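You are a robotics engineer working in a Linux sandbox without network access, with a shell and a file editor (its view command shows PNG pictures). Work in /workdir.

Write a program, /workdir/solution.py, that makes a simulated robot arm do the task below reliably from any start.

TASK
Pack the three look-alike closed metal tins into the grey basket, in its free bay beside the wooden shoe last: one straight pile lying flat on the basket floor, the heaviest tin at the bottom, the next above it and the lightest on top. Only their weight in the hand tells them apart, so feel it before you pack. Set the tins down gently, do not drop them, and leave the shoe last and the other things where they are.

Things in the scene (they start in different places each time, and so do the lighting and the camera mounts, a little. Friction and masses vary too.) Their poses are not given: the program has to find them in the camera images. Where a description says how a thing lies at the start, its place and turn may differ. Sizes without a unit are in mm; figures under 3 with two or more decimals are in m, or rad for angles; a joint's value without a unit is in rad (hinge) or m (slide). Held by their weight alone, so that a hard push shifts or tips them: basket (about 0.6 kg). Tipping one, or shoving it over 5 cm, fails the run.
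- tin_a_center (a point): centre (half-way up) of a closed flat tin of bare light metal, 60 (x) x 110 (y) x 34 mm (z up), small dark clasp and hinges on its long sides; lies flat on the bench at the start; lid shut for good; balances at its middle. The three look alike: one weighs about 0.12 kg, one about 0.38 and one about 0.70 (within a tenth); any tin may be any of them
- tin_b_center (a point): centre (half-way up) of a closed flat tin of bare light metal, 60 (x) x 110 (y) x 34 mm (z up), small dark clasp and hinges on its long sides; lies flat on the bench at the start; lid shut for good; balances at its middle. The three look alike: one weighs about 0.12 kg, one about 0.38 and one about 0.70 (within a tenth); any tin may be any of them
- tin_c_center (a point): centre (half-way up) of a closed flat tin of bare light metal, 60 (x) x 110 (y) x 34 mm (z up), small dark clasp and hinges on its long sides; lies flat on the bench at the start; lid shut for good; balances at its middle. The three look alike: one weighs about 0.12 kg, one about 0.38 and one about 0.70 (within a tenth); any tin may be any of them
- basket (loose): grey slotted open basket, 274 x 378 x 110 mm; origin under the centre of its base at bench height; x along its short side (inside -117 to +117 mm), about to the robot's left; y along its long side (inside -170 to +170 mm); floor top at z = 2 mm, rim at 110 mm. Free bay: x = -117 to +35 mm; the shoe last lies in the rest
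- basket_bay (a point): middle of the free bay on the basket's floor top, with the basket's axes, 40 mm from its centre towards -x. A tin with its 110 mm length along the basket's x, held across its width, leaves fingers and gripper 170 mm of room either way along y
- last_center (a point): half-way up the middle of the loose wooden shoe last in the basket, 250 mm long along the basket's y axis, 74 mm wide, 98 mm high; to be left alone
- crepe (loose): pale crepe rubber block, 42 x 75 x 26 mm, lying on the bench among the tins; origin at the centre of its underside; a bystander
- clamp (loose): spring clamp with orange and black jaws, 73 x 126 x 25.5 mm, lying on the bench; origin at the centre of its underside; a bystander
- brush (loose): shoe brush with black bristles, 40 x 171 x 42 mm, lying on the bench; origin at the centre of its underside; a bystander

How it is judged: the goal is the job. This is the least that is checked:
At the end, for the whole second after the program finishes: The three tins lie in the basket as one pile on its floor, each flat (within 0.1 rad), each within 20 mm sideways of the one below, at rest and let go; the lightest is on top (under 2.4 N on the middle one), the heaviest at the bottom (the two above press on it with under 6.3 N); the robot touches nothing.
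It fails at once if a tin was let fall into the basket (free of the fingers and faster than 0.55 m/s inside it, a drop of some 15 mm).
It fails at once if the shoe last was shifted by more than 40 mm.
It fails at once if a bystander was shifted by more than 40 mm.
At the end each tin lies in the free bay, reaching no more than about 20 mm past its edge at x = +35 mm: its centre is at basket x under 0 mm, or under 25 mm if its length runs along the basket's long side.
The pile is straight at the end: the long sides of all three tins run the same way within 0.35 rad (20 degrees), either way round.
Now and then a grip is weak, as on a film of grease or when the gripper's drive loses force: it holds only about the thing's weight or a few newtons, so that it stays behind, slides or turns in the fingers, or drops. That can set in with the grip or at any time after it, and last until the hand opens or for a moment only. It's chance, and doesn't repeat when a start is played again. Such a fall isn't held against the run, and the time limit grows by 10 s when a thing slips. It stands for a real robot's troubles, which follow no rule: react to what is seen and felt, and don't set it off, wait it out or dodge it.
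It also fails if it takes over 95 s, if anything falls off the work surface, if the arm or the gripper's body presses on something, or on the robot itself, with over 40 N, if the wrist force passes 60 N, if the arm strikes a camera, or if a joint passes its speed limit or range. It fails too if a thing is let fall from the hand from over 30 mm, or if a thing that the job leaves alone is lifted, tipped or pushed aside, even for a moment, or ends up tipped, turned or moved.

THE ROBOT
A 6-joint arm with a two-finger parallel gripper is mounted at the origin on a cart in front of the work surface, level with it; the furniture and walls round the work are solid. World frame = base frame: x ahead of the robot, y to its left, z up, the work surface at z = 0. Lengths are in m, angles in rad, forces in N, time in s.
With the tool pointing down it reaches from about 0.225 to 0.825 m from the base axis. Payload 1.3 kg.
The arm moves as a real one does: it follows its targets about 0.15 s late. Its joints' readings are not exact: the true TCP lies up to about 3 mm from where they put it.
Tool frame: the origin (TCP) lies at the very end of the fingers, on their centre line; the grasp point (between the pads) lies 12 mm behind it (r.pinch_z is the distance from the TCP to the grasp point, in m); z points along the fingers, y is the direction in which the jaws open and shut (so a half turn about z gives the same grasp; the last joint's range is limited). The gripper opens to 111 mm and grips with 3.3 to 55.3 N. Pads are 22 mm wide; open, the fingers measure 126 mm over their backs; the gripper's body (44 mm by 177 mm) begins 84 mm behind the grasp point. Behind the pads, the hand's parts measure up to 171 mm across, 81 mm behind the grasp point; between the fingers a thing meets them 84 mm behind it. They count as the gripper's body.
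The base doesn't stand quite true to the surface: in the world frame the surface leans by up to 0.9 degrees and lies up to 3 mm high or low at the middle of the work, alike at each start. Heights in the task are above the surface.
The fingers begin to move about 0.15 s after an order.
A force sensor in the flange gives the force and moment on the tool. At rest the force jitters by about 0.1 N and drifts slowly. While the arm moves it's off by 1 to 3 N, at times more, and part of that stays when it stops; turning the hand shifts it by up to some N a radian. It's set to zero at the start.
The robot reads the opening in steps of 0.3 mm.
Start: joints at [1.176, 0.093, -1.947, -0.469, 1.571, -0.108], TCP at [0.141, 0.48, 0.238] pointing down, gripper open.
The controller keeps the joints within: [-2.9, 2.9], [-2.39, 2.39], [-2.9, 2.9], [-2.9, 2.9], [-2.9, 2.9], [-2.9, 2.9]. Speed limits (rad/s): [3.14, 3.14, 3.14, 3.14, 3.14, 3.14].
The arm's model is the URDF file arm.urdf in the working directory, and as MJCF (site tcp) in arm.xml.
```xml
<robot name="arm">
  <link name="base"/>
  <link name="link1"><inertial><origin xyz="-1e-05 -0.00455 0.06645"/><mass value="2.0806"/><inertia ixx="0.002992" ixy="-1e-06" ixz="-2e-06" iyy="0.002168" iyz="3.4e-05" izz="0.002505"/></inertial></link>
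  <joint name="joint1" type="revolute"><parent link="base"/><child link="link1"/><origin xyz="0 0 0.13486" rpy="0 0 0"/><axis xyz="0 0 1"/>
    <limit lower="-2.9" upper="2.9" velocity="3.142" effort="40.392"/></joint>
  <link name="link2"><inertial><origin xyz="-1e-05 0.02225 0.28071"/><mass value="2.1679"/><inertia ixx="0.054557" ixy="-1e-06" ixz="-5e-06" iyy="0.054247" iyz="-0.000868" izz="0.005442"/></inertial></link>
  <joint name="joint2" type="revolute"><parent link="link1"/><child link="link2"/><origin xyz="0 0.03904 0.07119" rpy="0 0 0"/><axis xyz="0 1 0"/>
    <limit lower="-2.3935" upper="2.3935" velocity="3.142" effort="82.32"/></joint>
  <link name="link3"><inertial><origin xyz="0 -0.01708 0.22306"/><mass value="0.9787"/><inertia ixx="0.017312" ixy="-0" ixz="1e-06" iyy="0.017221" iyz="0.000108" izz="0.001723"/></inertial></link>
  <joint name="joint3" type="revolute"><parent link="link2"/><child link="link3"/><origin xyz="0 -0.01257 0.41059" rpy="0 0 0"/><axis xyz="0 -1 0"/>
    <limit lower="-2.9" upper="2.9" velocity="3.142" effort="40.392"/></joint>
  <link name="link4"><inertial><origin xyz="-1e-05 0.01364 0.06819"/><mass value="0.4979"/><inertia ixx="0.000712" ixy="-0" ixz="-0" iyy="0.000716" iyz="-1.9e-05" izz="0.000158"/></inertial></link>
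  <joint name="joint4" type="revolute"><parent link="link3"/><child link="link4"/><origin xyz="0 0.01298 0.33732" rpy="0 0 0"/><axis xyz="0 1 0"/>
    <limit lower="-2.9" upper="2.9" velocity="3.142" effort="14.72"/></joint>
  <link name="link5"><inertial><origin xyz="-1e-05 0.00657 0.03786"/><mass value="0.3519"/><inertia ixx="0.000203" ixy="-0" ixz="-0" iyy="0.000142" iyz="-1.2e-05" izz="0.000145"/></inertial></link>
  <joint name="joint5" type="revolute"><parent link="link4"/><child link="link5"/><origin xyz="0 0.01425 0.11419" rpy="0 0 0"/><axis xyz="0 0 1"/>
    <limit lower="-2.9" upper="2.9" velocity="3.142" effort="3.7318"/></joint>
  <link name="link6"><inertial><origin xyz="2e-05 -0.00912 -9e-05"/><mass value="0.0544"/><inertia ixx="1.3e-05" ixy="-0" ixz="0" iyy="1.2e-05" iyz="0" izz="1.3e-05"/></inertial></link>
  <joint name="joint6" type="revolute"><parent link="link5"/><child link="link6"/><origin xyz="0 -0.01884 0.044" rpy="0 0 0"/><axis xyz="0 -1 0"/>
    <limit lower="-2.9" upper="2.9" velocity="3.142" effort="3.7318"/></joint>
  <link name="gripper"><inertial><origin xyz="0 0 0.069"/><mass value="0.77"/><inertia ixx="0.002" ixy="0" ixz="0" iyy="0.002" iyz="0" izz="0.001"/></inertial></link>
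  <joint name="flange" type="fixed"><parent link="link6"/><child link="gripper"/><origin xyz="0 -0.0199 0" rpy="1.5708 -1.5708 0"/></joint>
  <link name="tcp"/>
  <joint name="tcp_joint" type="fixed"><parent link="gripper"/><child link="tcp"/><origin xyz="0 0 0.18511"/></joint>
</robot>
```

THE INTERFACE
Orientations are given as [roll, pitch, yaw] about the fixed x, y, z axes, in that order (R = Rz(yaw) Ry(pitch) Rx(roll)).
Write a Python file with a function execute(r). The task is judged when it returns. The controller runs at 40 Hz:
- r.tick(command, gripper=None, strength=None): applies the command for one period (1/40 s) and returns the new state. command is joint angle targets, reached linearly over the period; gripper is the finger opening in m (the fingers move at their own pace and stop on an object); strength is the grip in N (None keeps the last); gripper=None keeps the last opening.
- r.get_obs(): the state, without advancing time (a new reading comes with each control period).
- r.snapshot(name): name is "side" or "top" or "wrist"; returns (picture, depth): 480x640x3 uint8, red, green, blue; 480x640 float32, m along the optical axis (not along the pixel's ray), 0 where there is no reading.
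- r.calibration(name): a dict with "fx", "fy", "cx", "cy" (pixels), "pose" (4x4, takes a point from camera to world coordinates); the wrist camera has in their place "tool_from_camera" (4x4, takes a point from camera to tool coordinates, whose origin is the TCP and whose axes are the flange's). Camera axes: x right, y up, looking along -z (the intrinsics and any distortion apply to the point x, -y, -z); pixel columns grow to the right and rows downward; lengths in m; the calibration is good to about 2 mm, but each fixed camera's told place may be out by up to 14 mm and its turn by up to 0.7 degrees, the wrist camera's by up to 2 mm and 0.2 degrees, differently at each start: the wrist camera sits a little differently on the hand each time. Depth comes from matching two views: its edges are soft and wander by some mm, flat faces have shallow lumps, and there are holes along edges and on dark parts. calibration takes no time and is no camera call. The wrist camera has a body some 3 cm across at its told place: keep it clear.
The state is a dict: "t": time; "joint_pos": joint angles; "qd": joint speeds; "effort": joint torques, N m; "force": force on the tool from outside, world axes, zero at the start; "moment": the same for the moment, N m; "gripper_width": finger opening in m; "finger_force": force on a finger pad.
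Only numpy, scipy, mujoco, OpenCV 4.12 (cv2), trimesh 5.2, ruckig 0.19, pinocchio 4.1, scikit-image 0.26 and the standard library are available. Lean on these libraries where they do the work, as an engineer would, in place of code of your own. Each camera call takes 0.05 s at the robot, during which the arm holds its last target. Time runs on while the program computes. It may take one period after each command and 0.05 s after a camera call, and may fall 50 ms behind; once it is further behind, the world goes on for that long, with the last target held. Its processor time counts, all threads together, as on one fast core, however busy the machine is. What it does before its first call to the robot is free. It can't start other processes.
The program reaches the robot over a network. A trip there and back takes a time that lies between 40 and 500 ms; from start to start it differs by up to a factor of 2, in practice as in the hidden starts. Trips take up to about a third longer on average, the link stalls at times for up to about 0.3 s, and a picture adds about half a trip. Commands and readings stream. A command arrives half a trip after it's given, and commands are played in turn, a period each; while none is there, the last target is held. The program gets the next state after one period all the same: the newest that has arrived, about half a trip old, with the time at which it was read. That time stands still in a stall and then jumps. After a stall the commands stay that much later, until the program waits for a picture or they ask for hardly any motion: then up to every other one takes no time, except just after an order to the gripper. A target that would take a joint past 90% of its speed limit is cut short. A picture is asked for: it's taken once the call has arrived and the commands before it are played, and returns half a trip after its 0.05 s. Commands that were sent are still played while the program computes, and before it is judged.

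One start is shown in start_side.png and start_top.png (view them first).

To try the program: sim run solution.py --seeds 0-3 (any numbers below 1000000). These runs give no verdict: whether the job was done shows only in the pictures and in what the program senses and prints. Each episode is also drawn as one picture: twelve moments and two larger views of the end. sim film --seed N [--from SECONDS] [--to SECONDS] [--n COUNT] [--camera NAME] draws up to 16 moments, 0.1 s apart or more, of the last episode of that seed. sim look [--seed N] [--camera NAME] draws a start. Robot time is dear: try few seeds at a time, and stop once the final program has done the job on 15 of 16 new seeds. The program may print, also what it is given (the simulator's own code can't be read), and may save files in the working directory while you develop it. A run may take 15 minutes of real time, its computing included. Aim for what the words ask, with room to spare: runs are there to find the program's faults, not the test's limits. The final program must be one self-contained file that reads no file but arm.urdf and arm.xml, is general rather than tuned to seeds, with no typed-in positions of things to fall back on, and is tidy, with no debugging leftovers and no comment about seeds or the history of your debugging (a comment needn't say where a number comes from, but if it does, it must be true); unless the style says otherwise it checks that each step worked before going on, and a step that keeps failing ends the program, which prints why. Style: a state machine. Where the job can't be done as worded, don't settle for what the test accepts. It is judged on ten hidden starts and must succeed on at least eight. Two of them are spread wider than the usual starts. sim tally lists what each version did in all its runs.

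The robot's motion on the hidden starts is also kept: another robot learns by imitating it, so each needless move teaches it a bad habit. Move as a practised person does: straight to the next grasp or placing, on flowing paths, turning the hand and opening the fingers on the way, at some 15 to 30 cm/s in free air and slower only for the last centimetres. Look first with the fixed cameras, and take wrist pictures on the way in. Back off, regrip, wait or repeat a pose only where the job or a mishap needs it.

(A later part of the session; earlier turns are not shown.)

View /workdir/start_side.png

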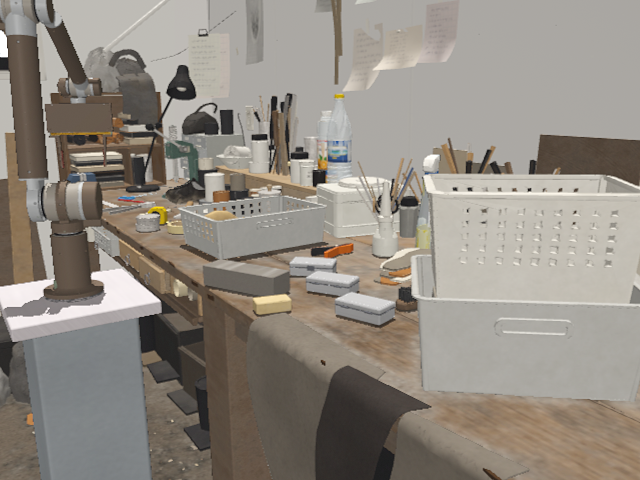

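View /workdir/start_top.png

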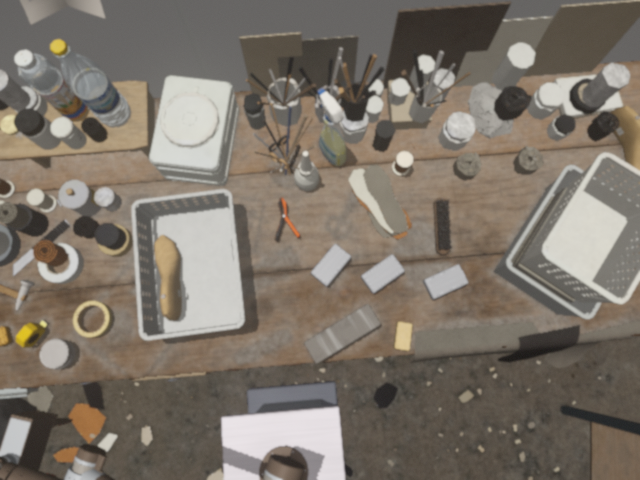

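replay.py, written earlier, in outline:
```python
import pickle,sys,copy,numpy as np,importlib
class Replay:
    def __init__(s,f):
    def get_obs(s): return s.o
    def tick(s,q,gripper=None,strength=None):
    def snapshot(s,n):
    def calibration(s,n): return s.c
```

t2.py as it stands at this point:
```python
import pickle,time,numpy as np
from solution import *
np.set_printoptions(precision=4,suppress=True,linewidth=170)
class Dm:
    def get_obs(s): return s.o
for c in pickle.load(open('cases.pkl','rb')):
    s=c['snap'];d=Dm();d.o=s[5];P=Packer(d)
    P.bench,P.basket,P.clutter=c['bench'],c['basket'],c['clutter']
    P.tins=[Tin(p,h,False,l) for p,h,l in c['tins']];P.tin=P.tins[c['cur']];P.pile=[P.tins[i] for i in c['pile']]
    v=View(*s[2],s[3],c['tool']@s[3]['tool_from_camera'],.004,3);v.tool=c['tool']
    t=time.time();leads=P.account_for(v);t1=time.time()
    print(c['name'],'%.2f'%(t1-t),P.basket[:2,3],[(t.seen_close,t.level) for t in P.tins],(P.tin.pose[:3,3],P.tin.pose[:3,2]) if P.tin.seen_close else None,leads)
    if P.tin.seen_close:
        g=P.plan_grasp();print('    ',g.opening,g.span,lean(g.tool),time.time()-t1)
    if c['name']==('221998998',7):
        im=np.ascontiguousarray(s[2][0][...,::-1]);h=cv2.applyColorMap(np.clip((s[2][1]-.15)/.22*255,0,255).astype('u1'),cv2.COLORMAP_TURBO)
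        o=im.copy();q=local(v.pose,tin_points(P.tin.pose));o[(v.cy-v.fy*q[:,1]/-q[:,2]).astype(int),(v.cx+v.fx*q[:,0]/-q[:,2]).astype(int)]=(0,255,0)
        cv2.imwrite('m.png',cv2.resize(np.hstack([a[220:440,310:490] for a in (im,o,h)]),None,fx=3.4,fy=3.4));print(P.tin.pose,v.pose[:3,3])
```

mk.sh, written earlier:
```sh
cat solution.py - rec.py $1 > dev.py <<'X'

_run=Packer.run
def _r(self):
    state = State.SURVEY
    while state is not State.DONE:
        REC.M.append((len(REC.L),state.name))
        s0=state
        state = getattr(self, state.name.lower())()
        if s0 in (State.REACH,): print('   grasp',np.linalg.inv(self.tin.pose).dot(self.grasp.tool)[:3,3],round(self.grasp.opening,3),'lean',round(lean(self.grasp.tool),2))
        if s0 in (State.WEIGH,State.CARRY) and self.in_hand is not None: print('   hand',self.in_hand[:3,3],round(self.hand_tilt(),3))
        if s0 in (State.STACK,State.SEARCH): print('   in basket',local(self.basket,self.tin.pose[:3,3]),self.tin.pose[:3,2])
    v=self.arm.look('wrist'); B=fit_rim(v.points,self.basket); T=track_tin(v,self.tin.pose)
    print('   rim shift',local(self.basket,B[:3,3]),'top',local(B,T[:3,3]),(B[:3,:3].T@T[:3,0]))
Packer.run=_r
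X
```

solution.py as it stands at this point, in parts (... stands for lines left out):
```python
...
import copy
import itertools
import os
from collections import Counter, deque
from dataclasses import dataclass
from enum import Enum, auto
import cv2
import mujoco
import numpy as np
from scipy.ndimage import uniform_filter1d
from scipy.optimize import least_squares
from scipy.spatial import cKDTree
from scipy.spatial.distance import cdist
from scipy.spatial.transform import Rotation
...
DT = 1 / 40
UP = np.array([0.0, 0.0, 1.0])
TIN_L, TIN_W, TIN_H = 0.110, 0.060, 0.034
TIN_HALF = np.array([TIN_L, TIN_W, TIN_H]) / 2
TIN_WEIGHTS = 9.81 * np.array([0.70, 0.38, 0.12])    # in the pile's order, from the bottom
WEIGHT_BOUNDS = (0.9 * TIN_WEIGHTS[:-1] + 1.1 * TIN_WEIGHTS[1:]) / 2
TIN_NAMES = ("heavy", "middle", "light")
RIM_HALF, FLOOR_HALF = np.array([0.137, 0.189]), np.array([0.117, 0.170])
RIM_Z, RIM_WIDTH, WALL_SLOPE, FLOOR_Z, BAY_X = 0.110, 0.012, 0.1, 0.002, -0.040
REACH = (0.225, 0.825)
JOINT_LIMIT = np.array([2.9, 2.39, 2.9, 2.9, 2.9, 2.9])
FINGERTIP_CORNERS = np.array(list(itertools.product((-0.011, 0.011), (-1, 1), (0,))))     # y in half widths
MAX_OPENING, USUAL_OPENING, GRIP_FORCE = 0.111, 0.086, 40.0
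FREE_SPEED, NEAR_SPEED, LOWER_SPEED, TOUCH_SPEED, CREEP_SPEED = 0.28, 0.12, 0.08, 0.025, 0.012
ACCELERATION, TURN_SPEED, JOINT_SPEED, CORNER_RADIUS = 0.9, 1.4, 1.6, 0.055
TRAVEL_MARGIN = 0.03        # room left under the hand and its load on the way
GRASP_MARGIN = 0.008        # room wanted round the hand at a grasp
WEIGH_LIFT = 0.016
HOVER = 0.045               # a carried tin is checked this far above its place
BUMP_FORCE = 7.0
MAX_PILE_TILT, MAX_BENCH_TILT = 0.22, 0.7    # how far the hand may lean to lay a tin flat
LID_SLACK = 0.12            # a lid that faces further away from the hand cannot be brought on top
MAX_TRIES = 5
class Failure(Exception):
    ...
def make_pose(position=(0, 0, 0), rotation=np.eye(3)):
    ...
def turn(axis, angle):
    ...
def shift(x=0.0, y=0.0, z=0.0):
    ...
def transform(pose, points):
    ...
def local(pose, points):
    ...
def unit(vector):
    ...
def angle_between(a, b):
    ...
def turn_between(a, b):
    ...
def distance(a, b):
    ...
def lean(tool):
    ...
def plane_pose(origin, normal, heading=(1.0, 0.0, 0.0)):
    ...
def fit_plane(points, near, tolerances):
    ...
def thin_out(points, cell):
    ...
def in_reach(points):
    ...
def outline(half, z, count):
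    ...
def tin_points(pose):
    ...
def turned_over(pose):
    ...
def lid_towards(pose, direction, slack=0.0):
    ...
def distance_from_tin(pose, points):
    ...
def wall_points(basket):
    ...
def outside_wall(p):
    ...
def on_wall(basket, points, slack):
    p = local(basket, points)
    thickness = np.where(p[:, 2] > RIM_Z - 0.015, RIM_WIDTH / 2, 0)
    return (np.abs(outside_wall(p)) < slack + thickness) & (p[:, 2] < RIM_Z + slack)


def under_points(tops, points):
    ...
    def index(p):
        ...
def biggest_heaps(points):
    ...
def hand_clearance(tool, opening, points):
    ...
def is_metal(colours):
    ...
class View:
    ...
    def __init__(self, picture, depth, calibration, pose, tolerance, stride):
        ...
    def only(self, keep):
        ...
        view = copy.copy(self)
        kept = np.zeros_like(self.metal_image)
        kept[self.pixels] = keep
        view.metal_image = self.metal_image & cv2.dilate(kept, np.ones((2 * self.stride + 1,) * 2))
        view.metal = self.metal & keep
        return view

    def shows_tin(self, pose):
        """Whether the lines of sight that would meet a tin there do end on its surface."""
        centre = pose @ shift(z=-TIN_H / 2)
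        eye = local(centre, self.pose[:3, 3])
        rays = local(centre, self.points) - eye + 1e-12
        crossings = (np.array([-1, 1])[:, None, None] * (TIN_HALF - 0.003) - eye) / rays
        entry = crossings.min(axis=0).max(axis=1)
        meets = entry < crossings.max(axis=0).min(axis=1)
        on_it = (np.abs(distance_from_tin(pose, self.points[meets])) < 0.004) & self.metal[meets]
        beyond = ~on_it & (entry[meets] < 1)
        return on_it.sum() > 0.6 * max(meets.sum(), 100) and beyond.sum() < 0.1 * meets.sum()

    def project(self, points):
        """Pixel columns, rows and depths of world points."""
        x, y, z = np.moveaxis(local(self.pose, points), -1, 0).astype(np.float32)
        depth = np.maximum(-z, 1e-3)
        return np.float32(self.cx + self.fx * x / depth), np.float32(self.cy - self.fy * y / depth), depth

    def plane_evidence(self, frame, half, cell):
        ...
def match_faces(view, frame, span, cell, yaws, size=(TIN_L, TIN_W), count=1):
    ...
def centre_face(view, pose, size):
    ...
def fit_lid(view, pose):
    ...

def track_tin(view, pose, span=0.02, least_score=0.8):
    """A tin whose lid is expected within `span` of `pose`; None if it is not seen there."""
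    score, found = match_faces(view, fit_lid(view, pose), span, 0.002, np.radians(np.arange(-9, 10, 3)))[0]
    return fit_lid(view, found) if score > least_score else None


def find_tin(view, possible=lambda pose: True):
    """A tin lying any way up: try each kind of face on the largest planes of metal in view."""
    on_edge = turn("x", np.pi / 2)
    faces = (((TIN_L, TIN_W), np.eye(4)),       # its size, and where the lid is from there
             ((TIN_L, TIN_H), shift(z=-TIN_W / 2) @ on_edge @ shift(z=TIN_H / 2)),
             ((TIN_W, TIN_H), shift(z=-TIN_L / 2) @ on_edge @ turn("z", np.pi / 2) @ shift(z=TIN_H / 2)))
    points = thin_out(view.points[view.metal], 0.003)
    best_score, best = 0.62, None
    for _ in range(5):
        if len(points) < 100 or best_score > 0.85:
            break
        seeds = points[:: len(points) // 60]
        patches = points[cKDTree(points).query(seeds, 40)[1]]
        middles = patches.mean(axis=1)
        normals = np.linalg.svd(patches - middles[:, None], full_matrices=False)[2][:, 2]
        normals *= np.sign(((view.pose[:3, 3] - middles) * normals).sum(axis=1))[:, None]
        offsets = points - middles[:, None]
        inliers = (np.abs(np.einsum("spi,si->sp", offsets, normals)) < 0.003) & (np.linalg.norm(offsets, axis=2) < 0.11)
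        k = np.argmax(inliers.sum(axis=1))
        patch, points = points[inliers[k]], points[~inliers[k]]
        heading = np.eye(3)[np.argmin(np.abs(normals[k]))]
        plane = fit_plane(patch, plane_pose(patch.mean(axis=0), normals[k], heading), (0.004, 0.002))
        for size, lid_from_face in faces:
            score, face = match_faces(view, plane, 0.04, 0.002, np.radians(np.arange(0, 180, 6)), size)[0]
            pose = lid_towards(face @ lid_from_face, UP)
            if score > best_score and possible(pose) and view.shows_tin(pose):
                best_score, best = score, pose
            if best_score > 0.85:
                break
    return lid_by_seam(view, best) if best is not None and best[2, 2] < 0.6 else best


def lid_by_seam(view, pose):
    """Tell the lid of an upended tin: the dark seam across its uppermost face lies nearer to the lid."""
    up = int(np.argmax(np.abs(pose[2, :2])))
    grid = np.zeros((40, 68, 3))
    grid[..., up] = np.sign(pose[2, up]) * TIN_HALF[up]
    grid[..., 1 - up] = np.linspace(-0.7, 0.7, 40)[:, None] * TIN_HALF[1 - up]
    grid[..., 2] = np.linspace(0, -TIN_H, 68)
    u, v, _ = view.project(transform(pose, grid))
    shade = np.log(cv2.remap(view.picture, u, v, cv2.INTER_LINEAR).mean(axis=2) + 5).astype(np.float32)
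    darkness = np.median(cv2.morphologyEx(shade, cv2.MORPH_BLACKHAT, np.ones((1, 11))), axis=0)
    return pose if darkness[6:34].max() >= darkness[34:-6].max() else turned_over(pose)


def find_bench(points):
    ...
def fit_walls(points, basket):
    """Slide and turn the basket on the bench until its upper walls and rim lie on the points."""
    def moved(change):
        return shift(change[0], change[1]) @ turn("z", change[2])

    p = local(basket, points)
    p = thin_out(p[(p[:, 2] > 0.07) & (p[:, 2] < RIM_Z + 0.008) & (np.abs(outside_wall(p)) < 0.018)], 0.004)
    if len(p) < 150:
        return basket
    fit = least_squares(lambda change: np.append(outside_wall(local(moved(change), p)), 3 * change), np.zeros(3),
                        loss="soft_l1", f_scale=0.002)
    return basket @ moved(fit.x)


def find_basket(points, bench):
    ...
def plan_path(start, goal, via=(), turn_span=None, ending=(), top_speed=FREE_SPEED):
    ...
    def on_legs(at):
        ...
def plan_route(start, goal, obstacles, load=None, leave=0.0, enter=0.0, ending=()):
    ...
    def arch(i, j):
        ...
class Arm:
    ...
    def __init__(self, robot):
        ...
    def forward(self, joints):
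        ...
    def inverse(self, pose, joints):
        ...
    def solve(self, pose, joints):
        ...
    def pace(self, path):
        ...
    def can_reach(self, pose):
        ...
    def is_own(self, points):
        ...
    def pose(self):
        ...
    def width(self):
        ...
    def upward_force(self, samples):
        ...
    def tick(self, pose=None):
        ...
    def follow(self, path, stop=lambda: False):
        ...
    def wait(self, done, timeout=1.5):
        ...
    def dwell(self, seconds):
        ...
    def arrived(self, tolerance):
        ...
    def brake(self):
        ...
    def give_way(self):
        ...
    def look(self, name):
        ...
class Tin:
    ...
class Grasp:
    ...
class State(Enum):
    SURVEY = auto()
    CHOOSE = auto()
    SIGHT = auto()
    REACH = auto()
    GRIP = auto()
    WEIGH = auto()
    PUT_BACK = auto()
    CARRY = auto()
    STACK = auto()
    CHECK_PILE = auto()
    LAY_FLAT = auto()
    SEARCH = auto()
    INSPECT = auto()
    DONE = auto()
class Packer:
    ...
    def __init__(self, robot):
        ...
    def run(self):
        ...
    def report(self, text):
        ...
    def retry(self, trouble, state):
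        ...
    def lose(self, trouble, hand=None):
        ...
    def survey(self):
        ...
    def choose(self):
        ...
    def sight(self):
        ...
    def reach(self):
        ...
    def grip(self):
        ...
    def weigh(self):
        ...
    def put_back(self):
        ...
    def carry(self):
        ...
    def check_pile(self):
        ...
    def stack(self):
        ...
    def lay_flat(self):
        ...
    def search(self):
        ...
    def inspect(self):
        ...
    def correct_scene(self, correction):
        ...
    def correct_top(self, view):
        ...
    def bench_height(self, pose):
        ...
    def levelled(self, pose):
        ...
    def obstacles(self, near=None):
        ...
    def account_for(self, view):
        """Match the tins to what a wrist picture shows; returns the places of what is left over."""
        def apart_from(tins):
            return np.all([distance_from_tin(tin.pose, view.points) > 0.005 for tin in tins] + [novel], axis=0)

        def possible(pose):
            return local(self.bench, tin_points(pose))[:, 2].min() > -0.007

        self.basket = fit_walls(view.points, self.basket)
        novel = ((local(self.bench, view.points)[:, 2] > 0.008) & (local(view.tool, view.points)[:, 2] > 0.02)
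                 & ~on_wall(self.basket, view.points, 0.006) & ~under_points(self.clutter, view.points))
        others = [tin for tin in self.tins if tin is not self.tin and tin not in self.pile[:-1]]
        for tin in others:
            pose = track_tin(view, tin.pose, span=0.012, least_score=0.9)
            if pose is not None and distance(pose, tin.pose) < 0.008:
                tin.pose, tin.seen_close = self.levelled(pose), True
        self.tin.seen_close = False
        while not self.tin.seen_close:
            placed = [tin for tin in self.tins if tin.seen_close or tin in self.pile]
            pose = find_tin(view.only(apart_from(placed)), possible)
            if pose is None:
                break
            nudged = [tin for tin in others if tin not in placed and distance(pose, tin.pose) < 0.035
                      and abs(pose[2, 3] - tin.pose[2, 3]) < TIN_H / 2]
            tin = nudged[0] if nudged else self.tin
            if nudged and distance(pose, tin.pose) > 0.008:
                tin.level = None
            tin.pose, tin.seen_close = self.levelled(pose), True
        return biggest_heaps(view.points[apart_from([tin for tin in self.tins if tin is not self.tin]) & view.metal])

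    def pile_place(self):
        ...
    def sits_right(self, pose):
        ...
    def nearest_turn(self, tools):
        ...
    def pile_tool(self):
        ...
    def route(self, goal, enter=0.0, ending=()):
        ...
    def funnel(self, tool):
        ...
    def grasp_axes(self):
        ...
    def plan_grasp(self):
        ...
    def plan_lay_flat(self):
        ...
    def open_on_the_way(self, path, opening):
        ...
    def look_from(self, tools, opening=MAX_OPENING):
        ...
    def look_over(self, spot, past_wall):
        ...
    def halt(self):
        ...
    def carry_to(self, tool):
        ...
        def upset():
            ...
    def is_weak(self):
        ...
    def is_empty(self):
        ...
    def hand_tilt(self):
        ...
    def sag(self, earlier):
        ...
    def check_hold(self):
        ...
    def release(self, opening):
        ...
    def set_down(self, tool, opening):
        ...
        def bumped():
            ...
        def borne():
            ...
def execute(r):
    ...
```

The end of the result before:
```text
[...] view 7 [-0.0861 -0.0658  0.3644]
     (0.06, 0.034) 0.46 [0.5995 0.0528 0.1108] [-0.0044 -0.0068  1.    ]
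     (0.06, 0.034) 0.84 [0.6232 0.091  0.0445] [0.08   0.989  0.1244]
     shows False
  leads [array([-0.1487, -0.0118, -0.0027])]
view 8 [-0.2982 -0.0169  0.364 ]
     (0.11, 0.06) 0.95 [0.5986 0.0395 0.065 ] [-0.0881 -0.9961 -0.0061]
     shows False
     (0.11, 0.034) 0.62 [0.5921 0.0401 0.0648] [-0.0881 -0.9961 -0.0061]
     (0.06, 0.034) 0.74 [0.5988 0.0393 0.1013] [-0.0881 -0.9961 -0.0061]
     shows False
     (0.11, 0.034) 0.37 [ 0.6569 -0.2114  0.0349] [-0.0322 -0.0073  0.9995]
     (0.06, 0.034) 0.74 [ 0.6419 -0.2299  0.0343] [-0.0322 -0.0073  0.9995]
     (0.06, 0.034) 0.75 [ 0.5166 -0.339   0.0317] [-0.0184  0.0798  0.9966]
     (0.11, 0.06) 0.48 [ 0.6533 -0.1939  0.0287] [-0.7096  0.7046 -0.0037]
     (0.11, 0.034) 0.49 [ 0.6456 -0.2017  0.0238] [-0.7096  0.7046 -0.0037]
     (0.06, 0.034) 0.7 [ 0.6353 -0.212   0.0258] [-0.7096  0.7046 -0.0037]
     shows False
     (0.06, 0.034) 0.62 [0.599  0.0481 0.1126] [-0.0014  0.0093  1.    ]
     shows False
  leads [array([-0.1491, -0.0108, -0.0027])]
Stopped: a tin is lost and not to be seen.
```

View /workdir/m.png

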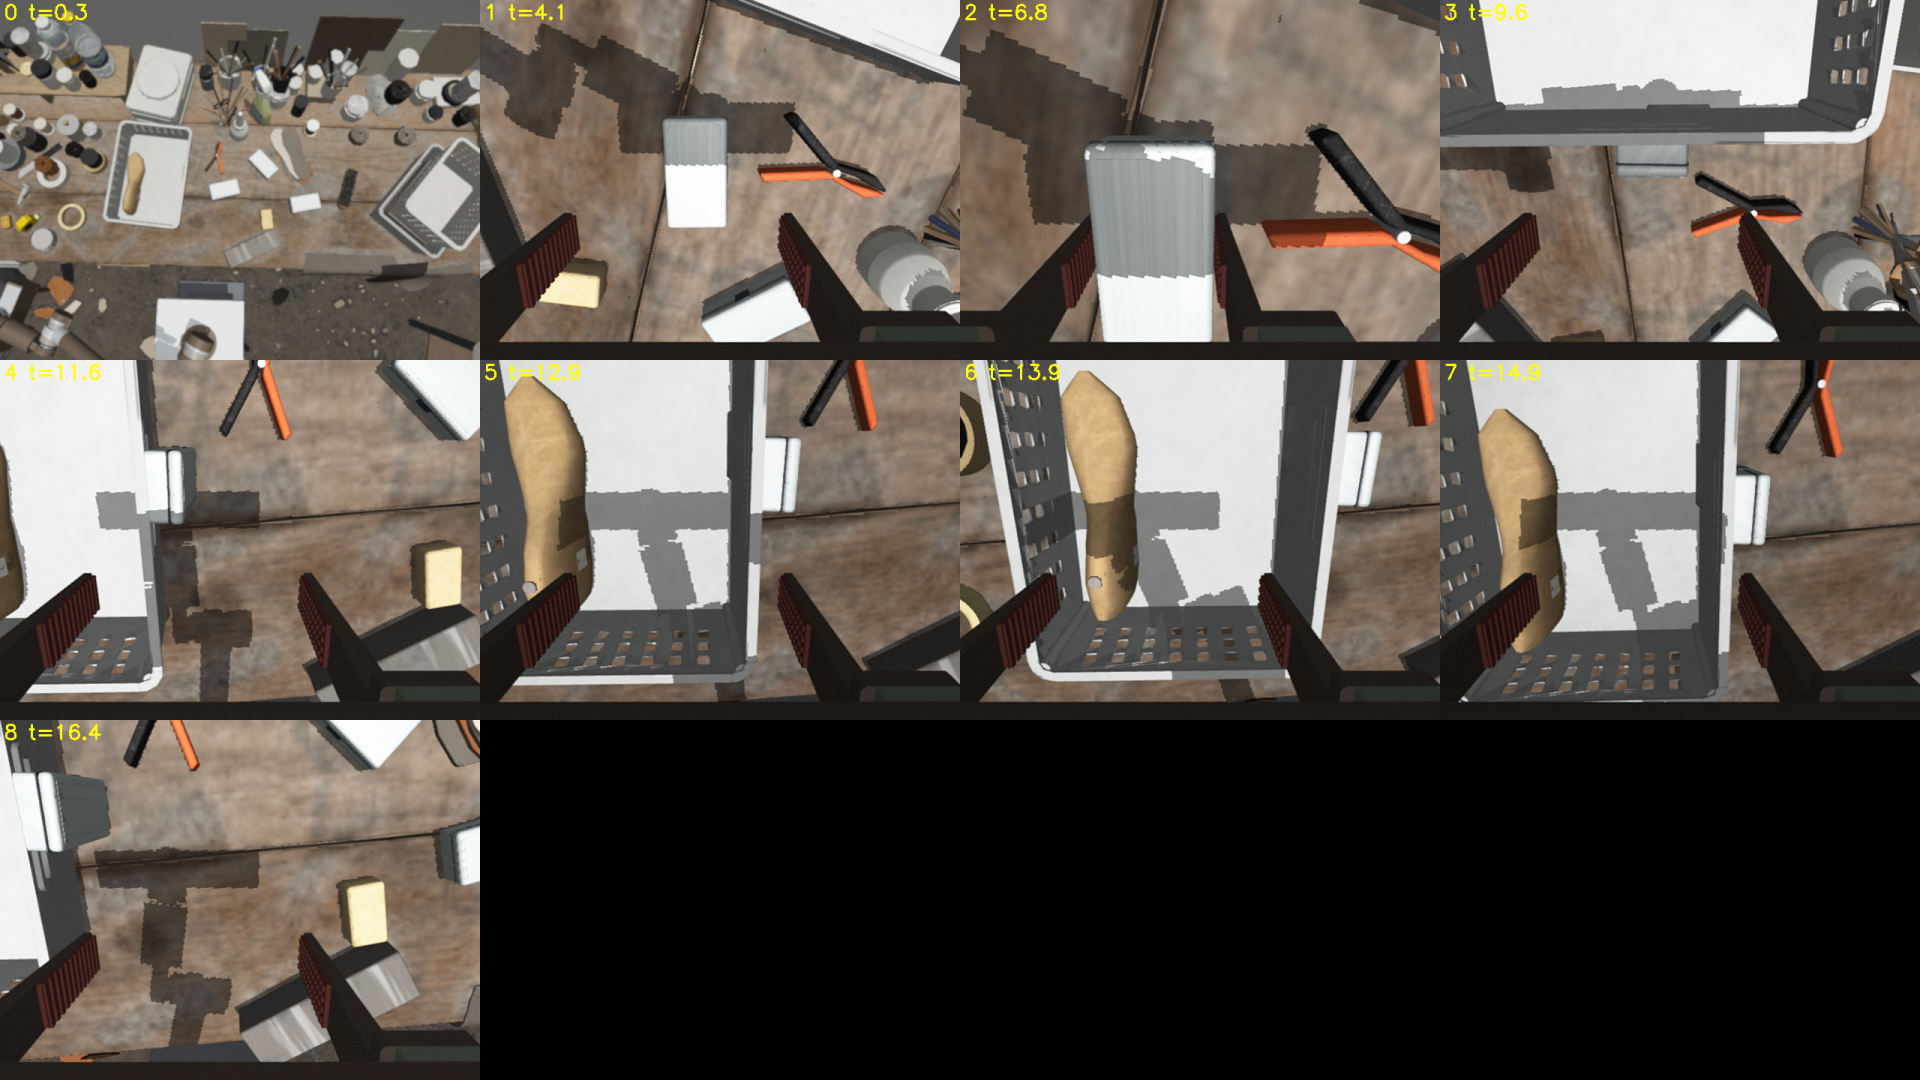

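```bash
cd /workdir; cp solution.py v2.py; cat > mkcases.py <<'E'
from replay import *
import v2
cases=pickle.load(open('cases.pkl','rb'))
fs=v2.Packer.account_for
def hook(self,view):
    cases.append(dict(name=(f,R.k-1),snap=R.S[R.k-1],tool=view.tool,bench=self.bench,basket=self.basket,clutter=self.clutter,tins=[(t.pose,t.home,t.level) for t in self.tins],cur=self.tins.index(self.tin),pile=[self.tins.index(t) for t in self.pile]))
    l=fs(self,view);cases[-1]['ref']=self.tin.pose if self.tin.seen_close else None;return l
v2.Packer.account_for=hook
for f in ('222484996','222553336','222573192'):
    R=Replay(f);v2.execute(R)
pickle.dump(cases,open('cases2.pkl','wb'))
E
python3 mkcases.py >/dev/null; python3 - <<'E'
s=open('solution.py').read()
def rep(a,b):
    global s
    assert s.count(a)==1,(s.count(a),a)
    s=s.replace(a,b)
def span(a,b,new):
    global s
    assert s.count(a)==1,a
    i=s.index(a);j=s.index(b,i)
    s=s[:i]+new+s[j:]
rep("RIM_Z - 0.015, RIM_WIDTH / 2, 0)","RIM_Z - 0.015, RIM_WIDTH / 4, 0)")
rep('loss="soft_l1", f_scale=0.002)','loss="cauchy", f_scale=0.003)')
span("    def shows_tin","    def project",'''    def agreement(self, pose):
        """The share of the lines of sight to a tin there that end on it; those that pass through count against."""
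        centre = pose @ shift(z=-TIN_H / 2)
        eye = local(centre, self.pose[:3, 3])
        rays = local(centre, self.points) - eye + 1e-12
        crossings = (np.array([-1, 1])[:, None, None] * (TIN_HALF - 0.003) - eye) / rays
        entry = crossings.min(axis=0).max(axis=1)
        meets = entry < crossings.max(axis=0).min(axis=1)
        on_it = (np.abs(distance_from_tin(pose, self.points[meets])) < 0.004) & self.metal[meets]
        through = ~on_it & (entry[meets] < 1)
        return (on_it.sum() - 4 * through.sum()) / max(meets.sum(), 100)

    def frames(self, points):
        """Whether nearly all of the points fall within the picture."""
        u, v, _ = self.project(points)
        return np.mean((u > 0) & (u < self.depth.shape[1]) & (v > 0) & (v < self.depth.shape[0])) > 0.9

''')
span("def find_tin","def lid_by_seam",'''def fit_box(points, pose):
    """Move a tin until the points near it lie on its surface; also returns the share of them that do."""
    def moved(change):
        return centre @ make_pose(change[:3], cv2.Rodrigues(change[3:] / TIN_HALF[0])[0]) @ shift(z=TIN_H / 2)

    centre = pose @ shift(z=-TIN_H / 2)
    near = points[distance_from_tin(pose, points) < 0.02]
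    near = near[:: len(near) // 500 + 1]
    fit = least_squares(lambda change: np.append(distance_from_tin(moved(change), near), 0.3 * change), np.zeros(6),
                        loss="soft_l1", f_scale=0.002, x_scale=0.01, ftol=1e-3, max_nfev=25)
    pose = moved(fit.x)
    apart = np.abs(distance_from_tin(pose, points))
    return pose, np.sum(apart < 0.004) / max(np.sum(apart < 0.02), 1)


def largest_plane(points, eye):
    """A frame in the largest tin-sized flat patch among the points, and the points that are not in it."""
    seeds = points[:: len(points) // 60]
    patches = points[cKDTree(points).query(seeds, 40)[1]]
    middles = patches.mean(axis=1)
    normals = np.linalg.svd(patches - middles[:, None], full_matrices=False)[2][:, 2]
    normals *= np.sign(((eye - middles) * normals).sum(axis=1))[:, None]
    offsets = points - middles[:, None]
    inliers = (np.abs(np.einsum("spi,si->sp", offsets, normals)) < 0.003) & (np.linalg.norm(offsets, axis=2) < TIN_L)
    k = np.argmax(inliers.sum(axis=1))
    patch, heading = points[inliers[k]], np.eye(3)[np.argmin(np.abs(normals[k]))]
    return fit_plane(patch, plane_pose(patch.mean(axis=0), normals[k], heading), (0.004, 0.002)), points[~inliers[k]]


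def find_tin(view, possible=lambda pose: True):
    """A tin lying any way up: try each kind of face on the largest planes of metal in view."""
    on_edge = turn("x", np.pi / 2)
    faces = (((TIN_L, TIN_W), np.eye(4)),       # its size, and where the lid is from there
             ((TIN_L, TIN_H), shift(z=-TIN_W / 2) @ on_edge @ shift(z=TIN_H / 2)),
             ((TIN_W, TIN_H), shift(z=-TIN_L / 2) @ on_edge @ turn("z", np.pi / 2) @ shift(z=TIN_H / 2)))
    points = rest = thin_out(view.points[view.metal], 0.003)
    for _ in range(5):
        if len(rest) < 80:
            break
        plane, rest = largest_plane(rest, view.pose[:3, 3])
        found = []
        for size, lid_from_face in faces:
            score, face = match_faces(view, plane, 0.04, 0.002, np.radians(np.arange(0, 180, 6)), size)[0]
            if score > 0.5:
                pose, explained = fit_box(points, face @ lid_from_face)
                agreement = view.agreement(pose)
                if agreement > 0.6 and explained > 0.8 and view.frames(tin_points(pose)) and possible(pose):
                    found.append((agreement + explained, lid_towards(pose, UP)))
        if found:
            pose = max(found, key=lambda item: item[0])[1]
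            return lid_by_seam(view, pose) if pose[2, 2] < 0.6 else pose
    return None


''')
rep("if tin.seen_close or tin in self.pile]","if tin.seen_close or tin in self.pile or tin in others and view.agreement(tin.pose) > 0.4]")
open('solution.py','w').write(s)
E
cat > t2.py <<'E'
import pickle,time,numpy as np
from solution import *
np.set_printoptions(precision=3,suppress=True,linewidth=170)
class Dm:
    def get_obs(s): return s.o
I=[]
for c in pickle.load(open('cases2.pkl','rb')):
    s=c['snap'];d=Dm();d.o=s[5];P=Packer(d)
    P.bench,P.basket,P.clutter=c['bench'],c['basket'],c['clutter']
    P.tins=[Tin(p,h,False,l) for p,h,l in c['tins']];P.tin=P.tins[c['cur']];P.pile=[P.tins[i] for i in c['pile']]
    v=View(*s[2],s[3],c['tool']@s[3]['tool_from_camera'],.004,3);v.tool=c['tool']
    t=time.time();leads=P.account_for(v);t1=time.time()
    im=np.ascontiguousarray(s[2][0][...,::-1])
    print(c['name'],'%.2f'%(t1-t),P.basket[:2,3],[t.seen_close for t in P.tins],(P.tin.pose[:3,3],P.tin.pose[:3,2]) if P.tin.seen_close else None,len(leads),end=' ')
    if P.tin.seen_close:
        g=P.plan_grasp();print('%.3f %.3f %.2f'%(g.opening,g.span,lean(g.tool)),end=' ')
        if c.get('ref') is not None: print(local(c['ref'],P.tin.pose[:3,3]),end='')
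        u,w,_=v.project(tin_points(P.tin.pose))
        for k,(a,b) in enumerate(zip(u,w)): cv2.circle(im,(int(a),int(b)),1,(0,255,0) if k<228 else (0,0,255),-1)
    print();I.append(cv2.resize(im,(384,288),interpolation=cv2.INTER_AREA))
while len(I)%5:I.append(I[0]*0)
cv2.imwrite('m.png',np.vstack([np.hstack(I[k:k+5]) for k in range(0,len(I),5)]))
E
OMP_NUM_THREADS=1 python3 t2.py
```

View /workdir/m.png

```text
('221998998', 5) 0.26 [0.537 0.232] [False, False, False] None 0 
('221998998', 6) 0.12 [0.538 0.23 ] [False, False, False] None 0 
('221998998', 7) 0.18 [0.534 0.232] [True, False, True] (array([0.486, 0.02 , 0.053]), array([-0.328, -0.945, -0.013])) 1 0.086 0.060 0.60 
('221998998', 8) 0.14 [0.534 0.231] [True, False, True] (array([ 0.609, -0.226,  0.033]), array([-0.014, -0.006,  1.   ])) 1 0.086 0.060 0.02 
('221998998', 9) 0.15 [0.534 0.231] [True, False, True] (array([ 0.612, -0.225,  0.032]), array([-0.014, -0.006,  1.   ])) 1 0.086 0.060 0.02 
('221998998', 10) 0.11 [0.534 0.231] [False, False, True] None 0 
('222022922', 7) 0.56 [0.494 0.219] [False, False, True] None 2 
('222022922', 10) 0.15 [0.492 0.221] [False, False, True] (array([0.449, 0.045, 0.034]), array([-0.01 , -0.009,  1.   ])) 1 0.066 0.060 0.01 
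('222022922', 12) 0.14 [0.494 0.224] [False, False, True] (array([0.486, 0.169, 0.066]), array([ 0.869, -0.495,  0.02 ])) 1 0.060 0.034 0.02 
('222022922', 13) 0.14 [0.493 0.226] [False, False, True] (array([ 0.529, -0.098,  0.033]), array([-0.01 , -0.009,  1.   ])) 1 0.086 0.060 0.01 
('222484996', 3) 0.29 [0.603 0.206] [False, False, False] None 1 
('222484996', 4) 0.12 [0.606 0.204] [False, False, True] (array([0.598, 0.039, 0.056]), array([-0.1  , -0.995, -0.008])) 1 0.086 0.060 0.60 
('222484996', 5) 0.19 [0.606 0.205] [False, False, False] None 1 
('222484996', 6) 0.19 [0.604 0.207] [False, False, False] None 2 
('222484996', 7) 0.20 [0.605 0.206] [False, False, False] None 1 
('222484996', 8) 0.16 [0.605 0.203] [False, False, True] (array([0.597, 0.04 , 0.058]), array([-0.093, -0.996, -0.008])) 1 0.086 0.060 0.60 
('222553336', 5) 0.15 [0.589 0.216] [False, True, True] (array([0.587, 0.192, 0.039]), array([-0.01 , -0.012,  1.   ])) 1 0.086 0.060 0.02 [-0.     0.002  0.   ]
('222553336', 8) 0.15 [0.59  0.217] [False, True, True] (array([ 0.56 , -0.004,  0.055]), array([ 0.249, -0.969, -0.014])) 1 0.086 0.060 0.60 [-0.     0.002  0.002]
('222553336', 9) 0.14 [0.59  0.217] [False, True, False] (array([ 0.657, -0.192,  0.035]), array([-0.01 , -0.012,  1.   ])) 1 0.086 0.060 0.02 [-0.002  0.001  0.   ]
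('222573192', 6) 0.14 [0.607 0.178] [True, False, False] (array([ 0.464, -0.128,  0.034]), array([-0.011, -0.003,  1.   ])) 1 0.086 0.060 0.01 [-0.     0.002  0.   ]
('222573192', 8) 0.14 [0.608 0.179] [True, False, False] (array([ 0.516, -0.01 ,  0.035]), array([-0.011, -0.003,  1.   ])) 1 0.086 0.060 0.01 [0.    0.002 0.   ]
('222573192', 15) 0.25 [0.605 0.18 ] [False, False, False] None 1
```

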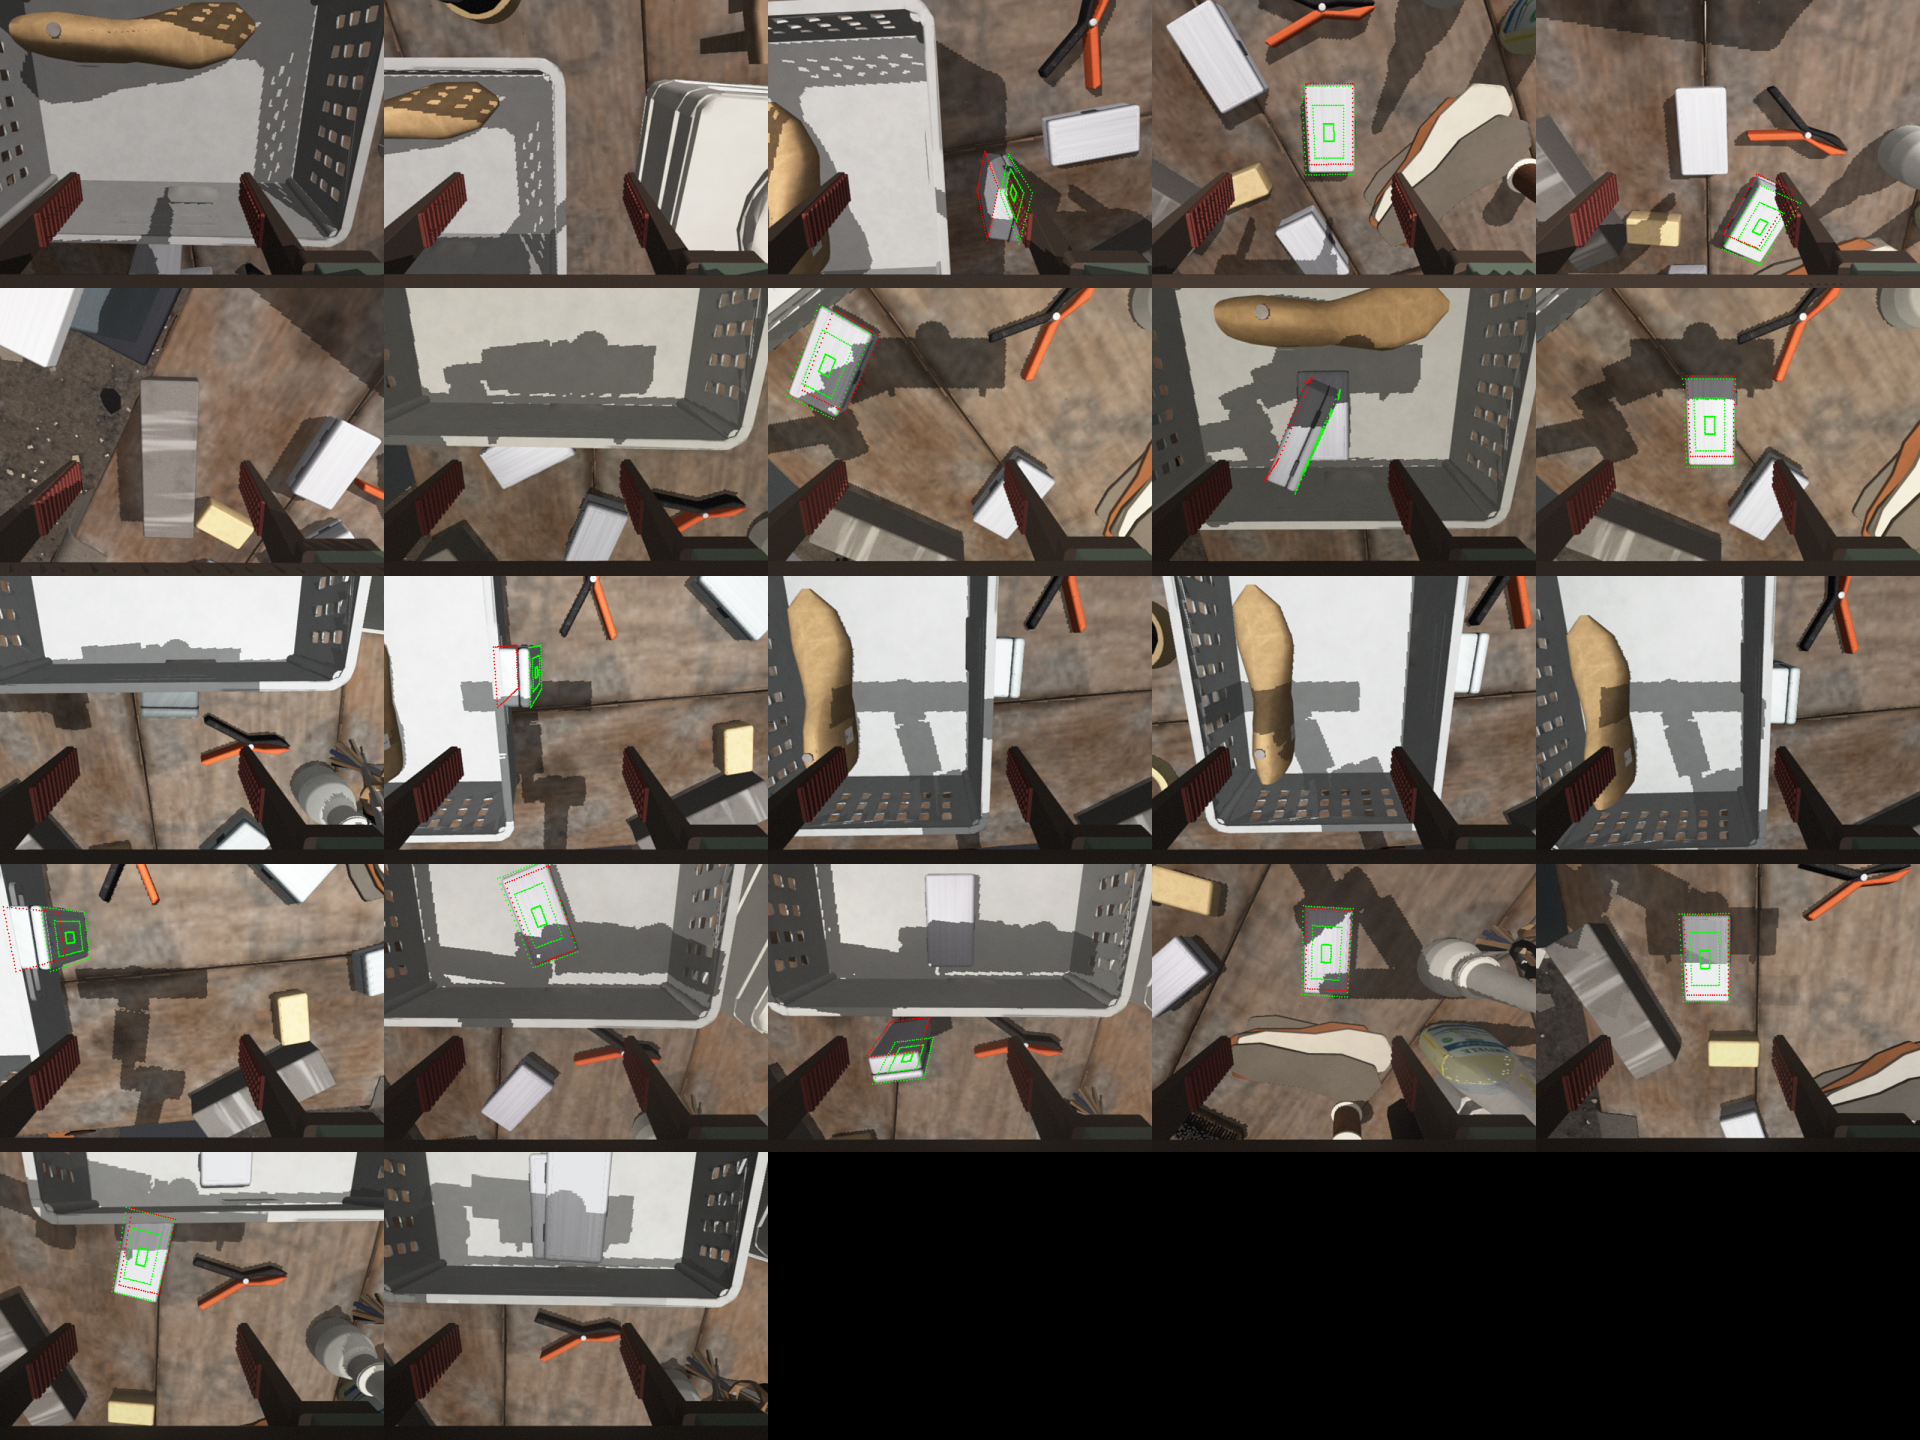

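```bash
cd /workdir; python3 - <<'E'
s=open('solution.py').read()
def rep(a,b):
    global s
    assert s.count(a)==1,(s.count(a),a)
    s=s.replace(a,b)
rep("view.frames(tin_points(pose)) and possible(pose)","possible(pose)")
rep("return local(self.bench, tin_points(pose))[:, 2].min() > -0.007","return view.frames(tin_points(pose)) and local(self.bench, tin_points(pose))[:, 2].min() > -0.007")
open('solution.py','w').write(s)
E
cat > inj2.py <<'E'

_init=Packer.__init__;_pg=Packer.plan_grasp;ST=dict(n=0,done=set(),arm=False)
def _g(self):
    g=_pg(self);k=len(self.pile)
    if k in PLAN and k not in ST['done']: g.tool=g.tool@shift(x=PLAN[k][0]);ST['arm']=True
    return g
Packer.plan_grasp=_g
def _i(self,robot):
    _init(self,robot); P=self; tick=robot.tick
    def t(q,gripper=None,strength=None):
        k=len(P.pile)
        if ST['n']>0:
            ST['n']-=1; strength=PLAN[k][1]
        elif ST['arm'] and REC.M[-1][1]=='CARRY' and P.arm.target[2,3]>.1:
            ST['done'].add(k);ST['arm']=False;ST['n']=PLAN[k][2];print('   INJECT')
        return tick(q,gripper=gripper,strength=strength)
    robot.tick=t
Packer.__init__=_i
PLAN={0:(.025,9,8),1:(-.025,4.5,6)}
E
sh mk.sh inj2.py; mv dev.py devB.py
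mkinj(){ sh mk.sh inj.py; echo "PLAN=$2" >> dev.py; mv dev.py $1; }
mkinj devA.py "{0:(-.20,9),1:(-.10,9)}"; 
sim run devA.py --seeds 12 >a.txt & sim run devB.py --seeds 2 >b.txt ; wait; cat a.txt b.txt
```

```text
seed 12: ran (55.2 s, 0.96 s of it while the program computed)
  peaks (forces smoothed over 0.04 s; joint_speed as a share of its limit): {'wrist_N': 9.58, 'joint_speed': 0.46}
  printed:
       grasp [ 0.     0.    -0.026] 0.086 lean 0.02
      6.6 s  7.5 N: the heavy tin
       hand [-0.0011  0.     -0.025 ] 0.0
       INJECT [-0.1947  0.0091  0.146 ] 7.35
      8.1 s  a tin slipped out of the fingers
       hand [-0.0011  0.     -0.025 ] 0.0
       in basket [-0.1686 -0.0066  0.0535] [-0.1012 -0.9949 -0.0016]
       grasp [-0.0074  0.     -0.0221] 0.086 lean 0.6
     16.8 s  a tin was laid down on the bench
       in basket [-0.2794  0.0098  0.0338] [-0.0118 -0.0109  0.9999]
       grasp [ 0.     0.    -0.026] 0.086 lean 0.02
     21.6 s  7.1 N: the heavy tin
       hand [ 0.0051  0.     -0.0252] 0.0
       hand [ 0.0051  0.     -0.0252] 0.0
     25.4 s  the heavy tin is packed
       in basket [-0.04   -0.0015  0.0348] [-0.0118 -0.0109  0.9999]
       grasp [ 0.    -0.004 -0.026] 0.084 lean 0.02
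     30.8 s  4.0 N: the middle tin
       hand [ 0.0016  0.     -0.0251] 0.0
       INJECT [-0.0943 -0.0176  0.1496] 32.3667
     33.2 s  a tin slipped out of the fingers
       hand [ 0.0016  0.     -0.0251] 0.0
       in basket [-0.0382  0.0075  0.0687] [-0.0118 -0.0109  0.9999]
       grasp [-0.     0.    -0.026] 0.086 lean 0.02
     38.0 s  3.8 N: the middle tin
       hand [-0.0054  0.     -0.0253] 0.0
       hand [-0.0054  0.     -0.0253] 0.0
       hand [-0.0051  0.     -0.0253] 0.0
     42.4 s  the middle tin is packed
       in basket [-0.0387 -0.0049  0.0687] [-0.0118 -0.0109  0.9999]
       grasp [ 0.     0.    -0.026] 0.086 lean 0.02
     48.0 s  1.7 N: the light tin
       hand [-0.0003  0.     -0.0252] 0.0
       hand [ 0.      0.     -0.0252] 0.0
     52.3 s  the light tin is packed
       in basket [-0.0386 -0.0055  0.103 ] [-0.0118 -0.0109  0.9999]
     53.6 s  the pile is complete
       rim shift [-0.0001 -0.0003 -0.    ] top [-0.0374 -0.0054  0.1031] [-0.9999 -0.0132 -0.0026]
    data/r_222736571.pkl
seed 12 drawn, picture: /workdir/pics/film_23_12.png
1 run
seed 2: ran (53.08 s, 0.92 s of it while the program computed)
  peaks (forces smoothed over 0.04 s; joint_speed as a share of its limit): {'wrist_N': 9.22, 'joint_speed': 0.45}
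  printed:
       grasp [ 0.025  0.    -0.026] 0.086 lean 0.02
      6.8 s  7.6 N: the heavy tin
       hand [-0.0269  0.     -0.0247] 0.0
       INJECT
      7.8 s  a tin turned in the fingers
       hand [-0.0223  0.      0.0159] 1.133
     12.2 s  a tin was laid down on the bench
       in basket [-0.2507 -0.0322  0.0339] [-0.0123 -0.0153  0.9998]
       grasp [ 0.    -0.    -0.026] 0.086 lean 0.02
       hand [ 0.      0.     -0.0249] 0.0
     20.0 s  the heavy tin is packed
       in basket [-0.0397 -0.0014  0.0341] [-0.0123 -0.0153  0.9998]
       grasp [ 0.025 -0.004 -0.026] 0.094 lean 0.02
     25.0 s  1.6 N: the light tin
       hand [ 0.0269  0.     -0.0246] 0.0
       grasp [ 0.025  0.    -0.026] 0.086 lean 0.02
     31.5 s  4.1 N: the middle tin
       hand [ 0.0252  0.     -0.0245] 0.0
       INJECT
     32.6 s  a tin turned in the fingers
       hand [0.0204 0.     0.0046] 0.899
     35.5 s  a tin was laid down on the bench
       in basket [-0.5013  0.0344  0.0373] [-0.0123 -0.0153  0.9998]
       grasp [ 0.     0.    -0.026] 0.086 lean 0.02
       hand [ 0.0042  0.     -0.0247] 0.0
     43.4 s  the middle tin is packed
       in basket [-0.0395 -0.0022  0.0681] [-0.0123 -0.0153  0.9998]
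       grasp [-0.     0.004 -0.026] 0.094 lean 0.02
       hand [ 0.0035  0.     -0.0226] 0.0
     50.2 s  the light tin is packed
       in basket [-0.0397 -0.0027  0.1026] [-0.0123 -0.0153  0.9998]
     51.5 s  the pile is complete
       rim shift [0.0035 0.0006 0.    ] top [-0.043  -0.0036  0.1026] [-0.9999  0.0157  0.0029]
    data/r_222736405.pkl
seed 2 drawn, picture: /workdir/pics/film_24_2.png
1 run
```

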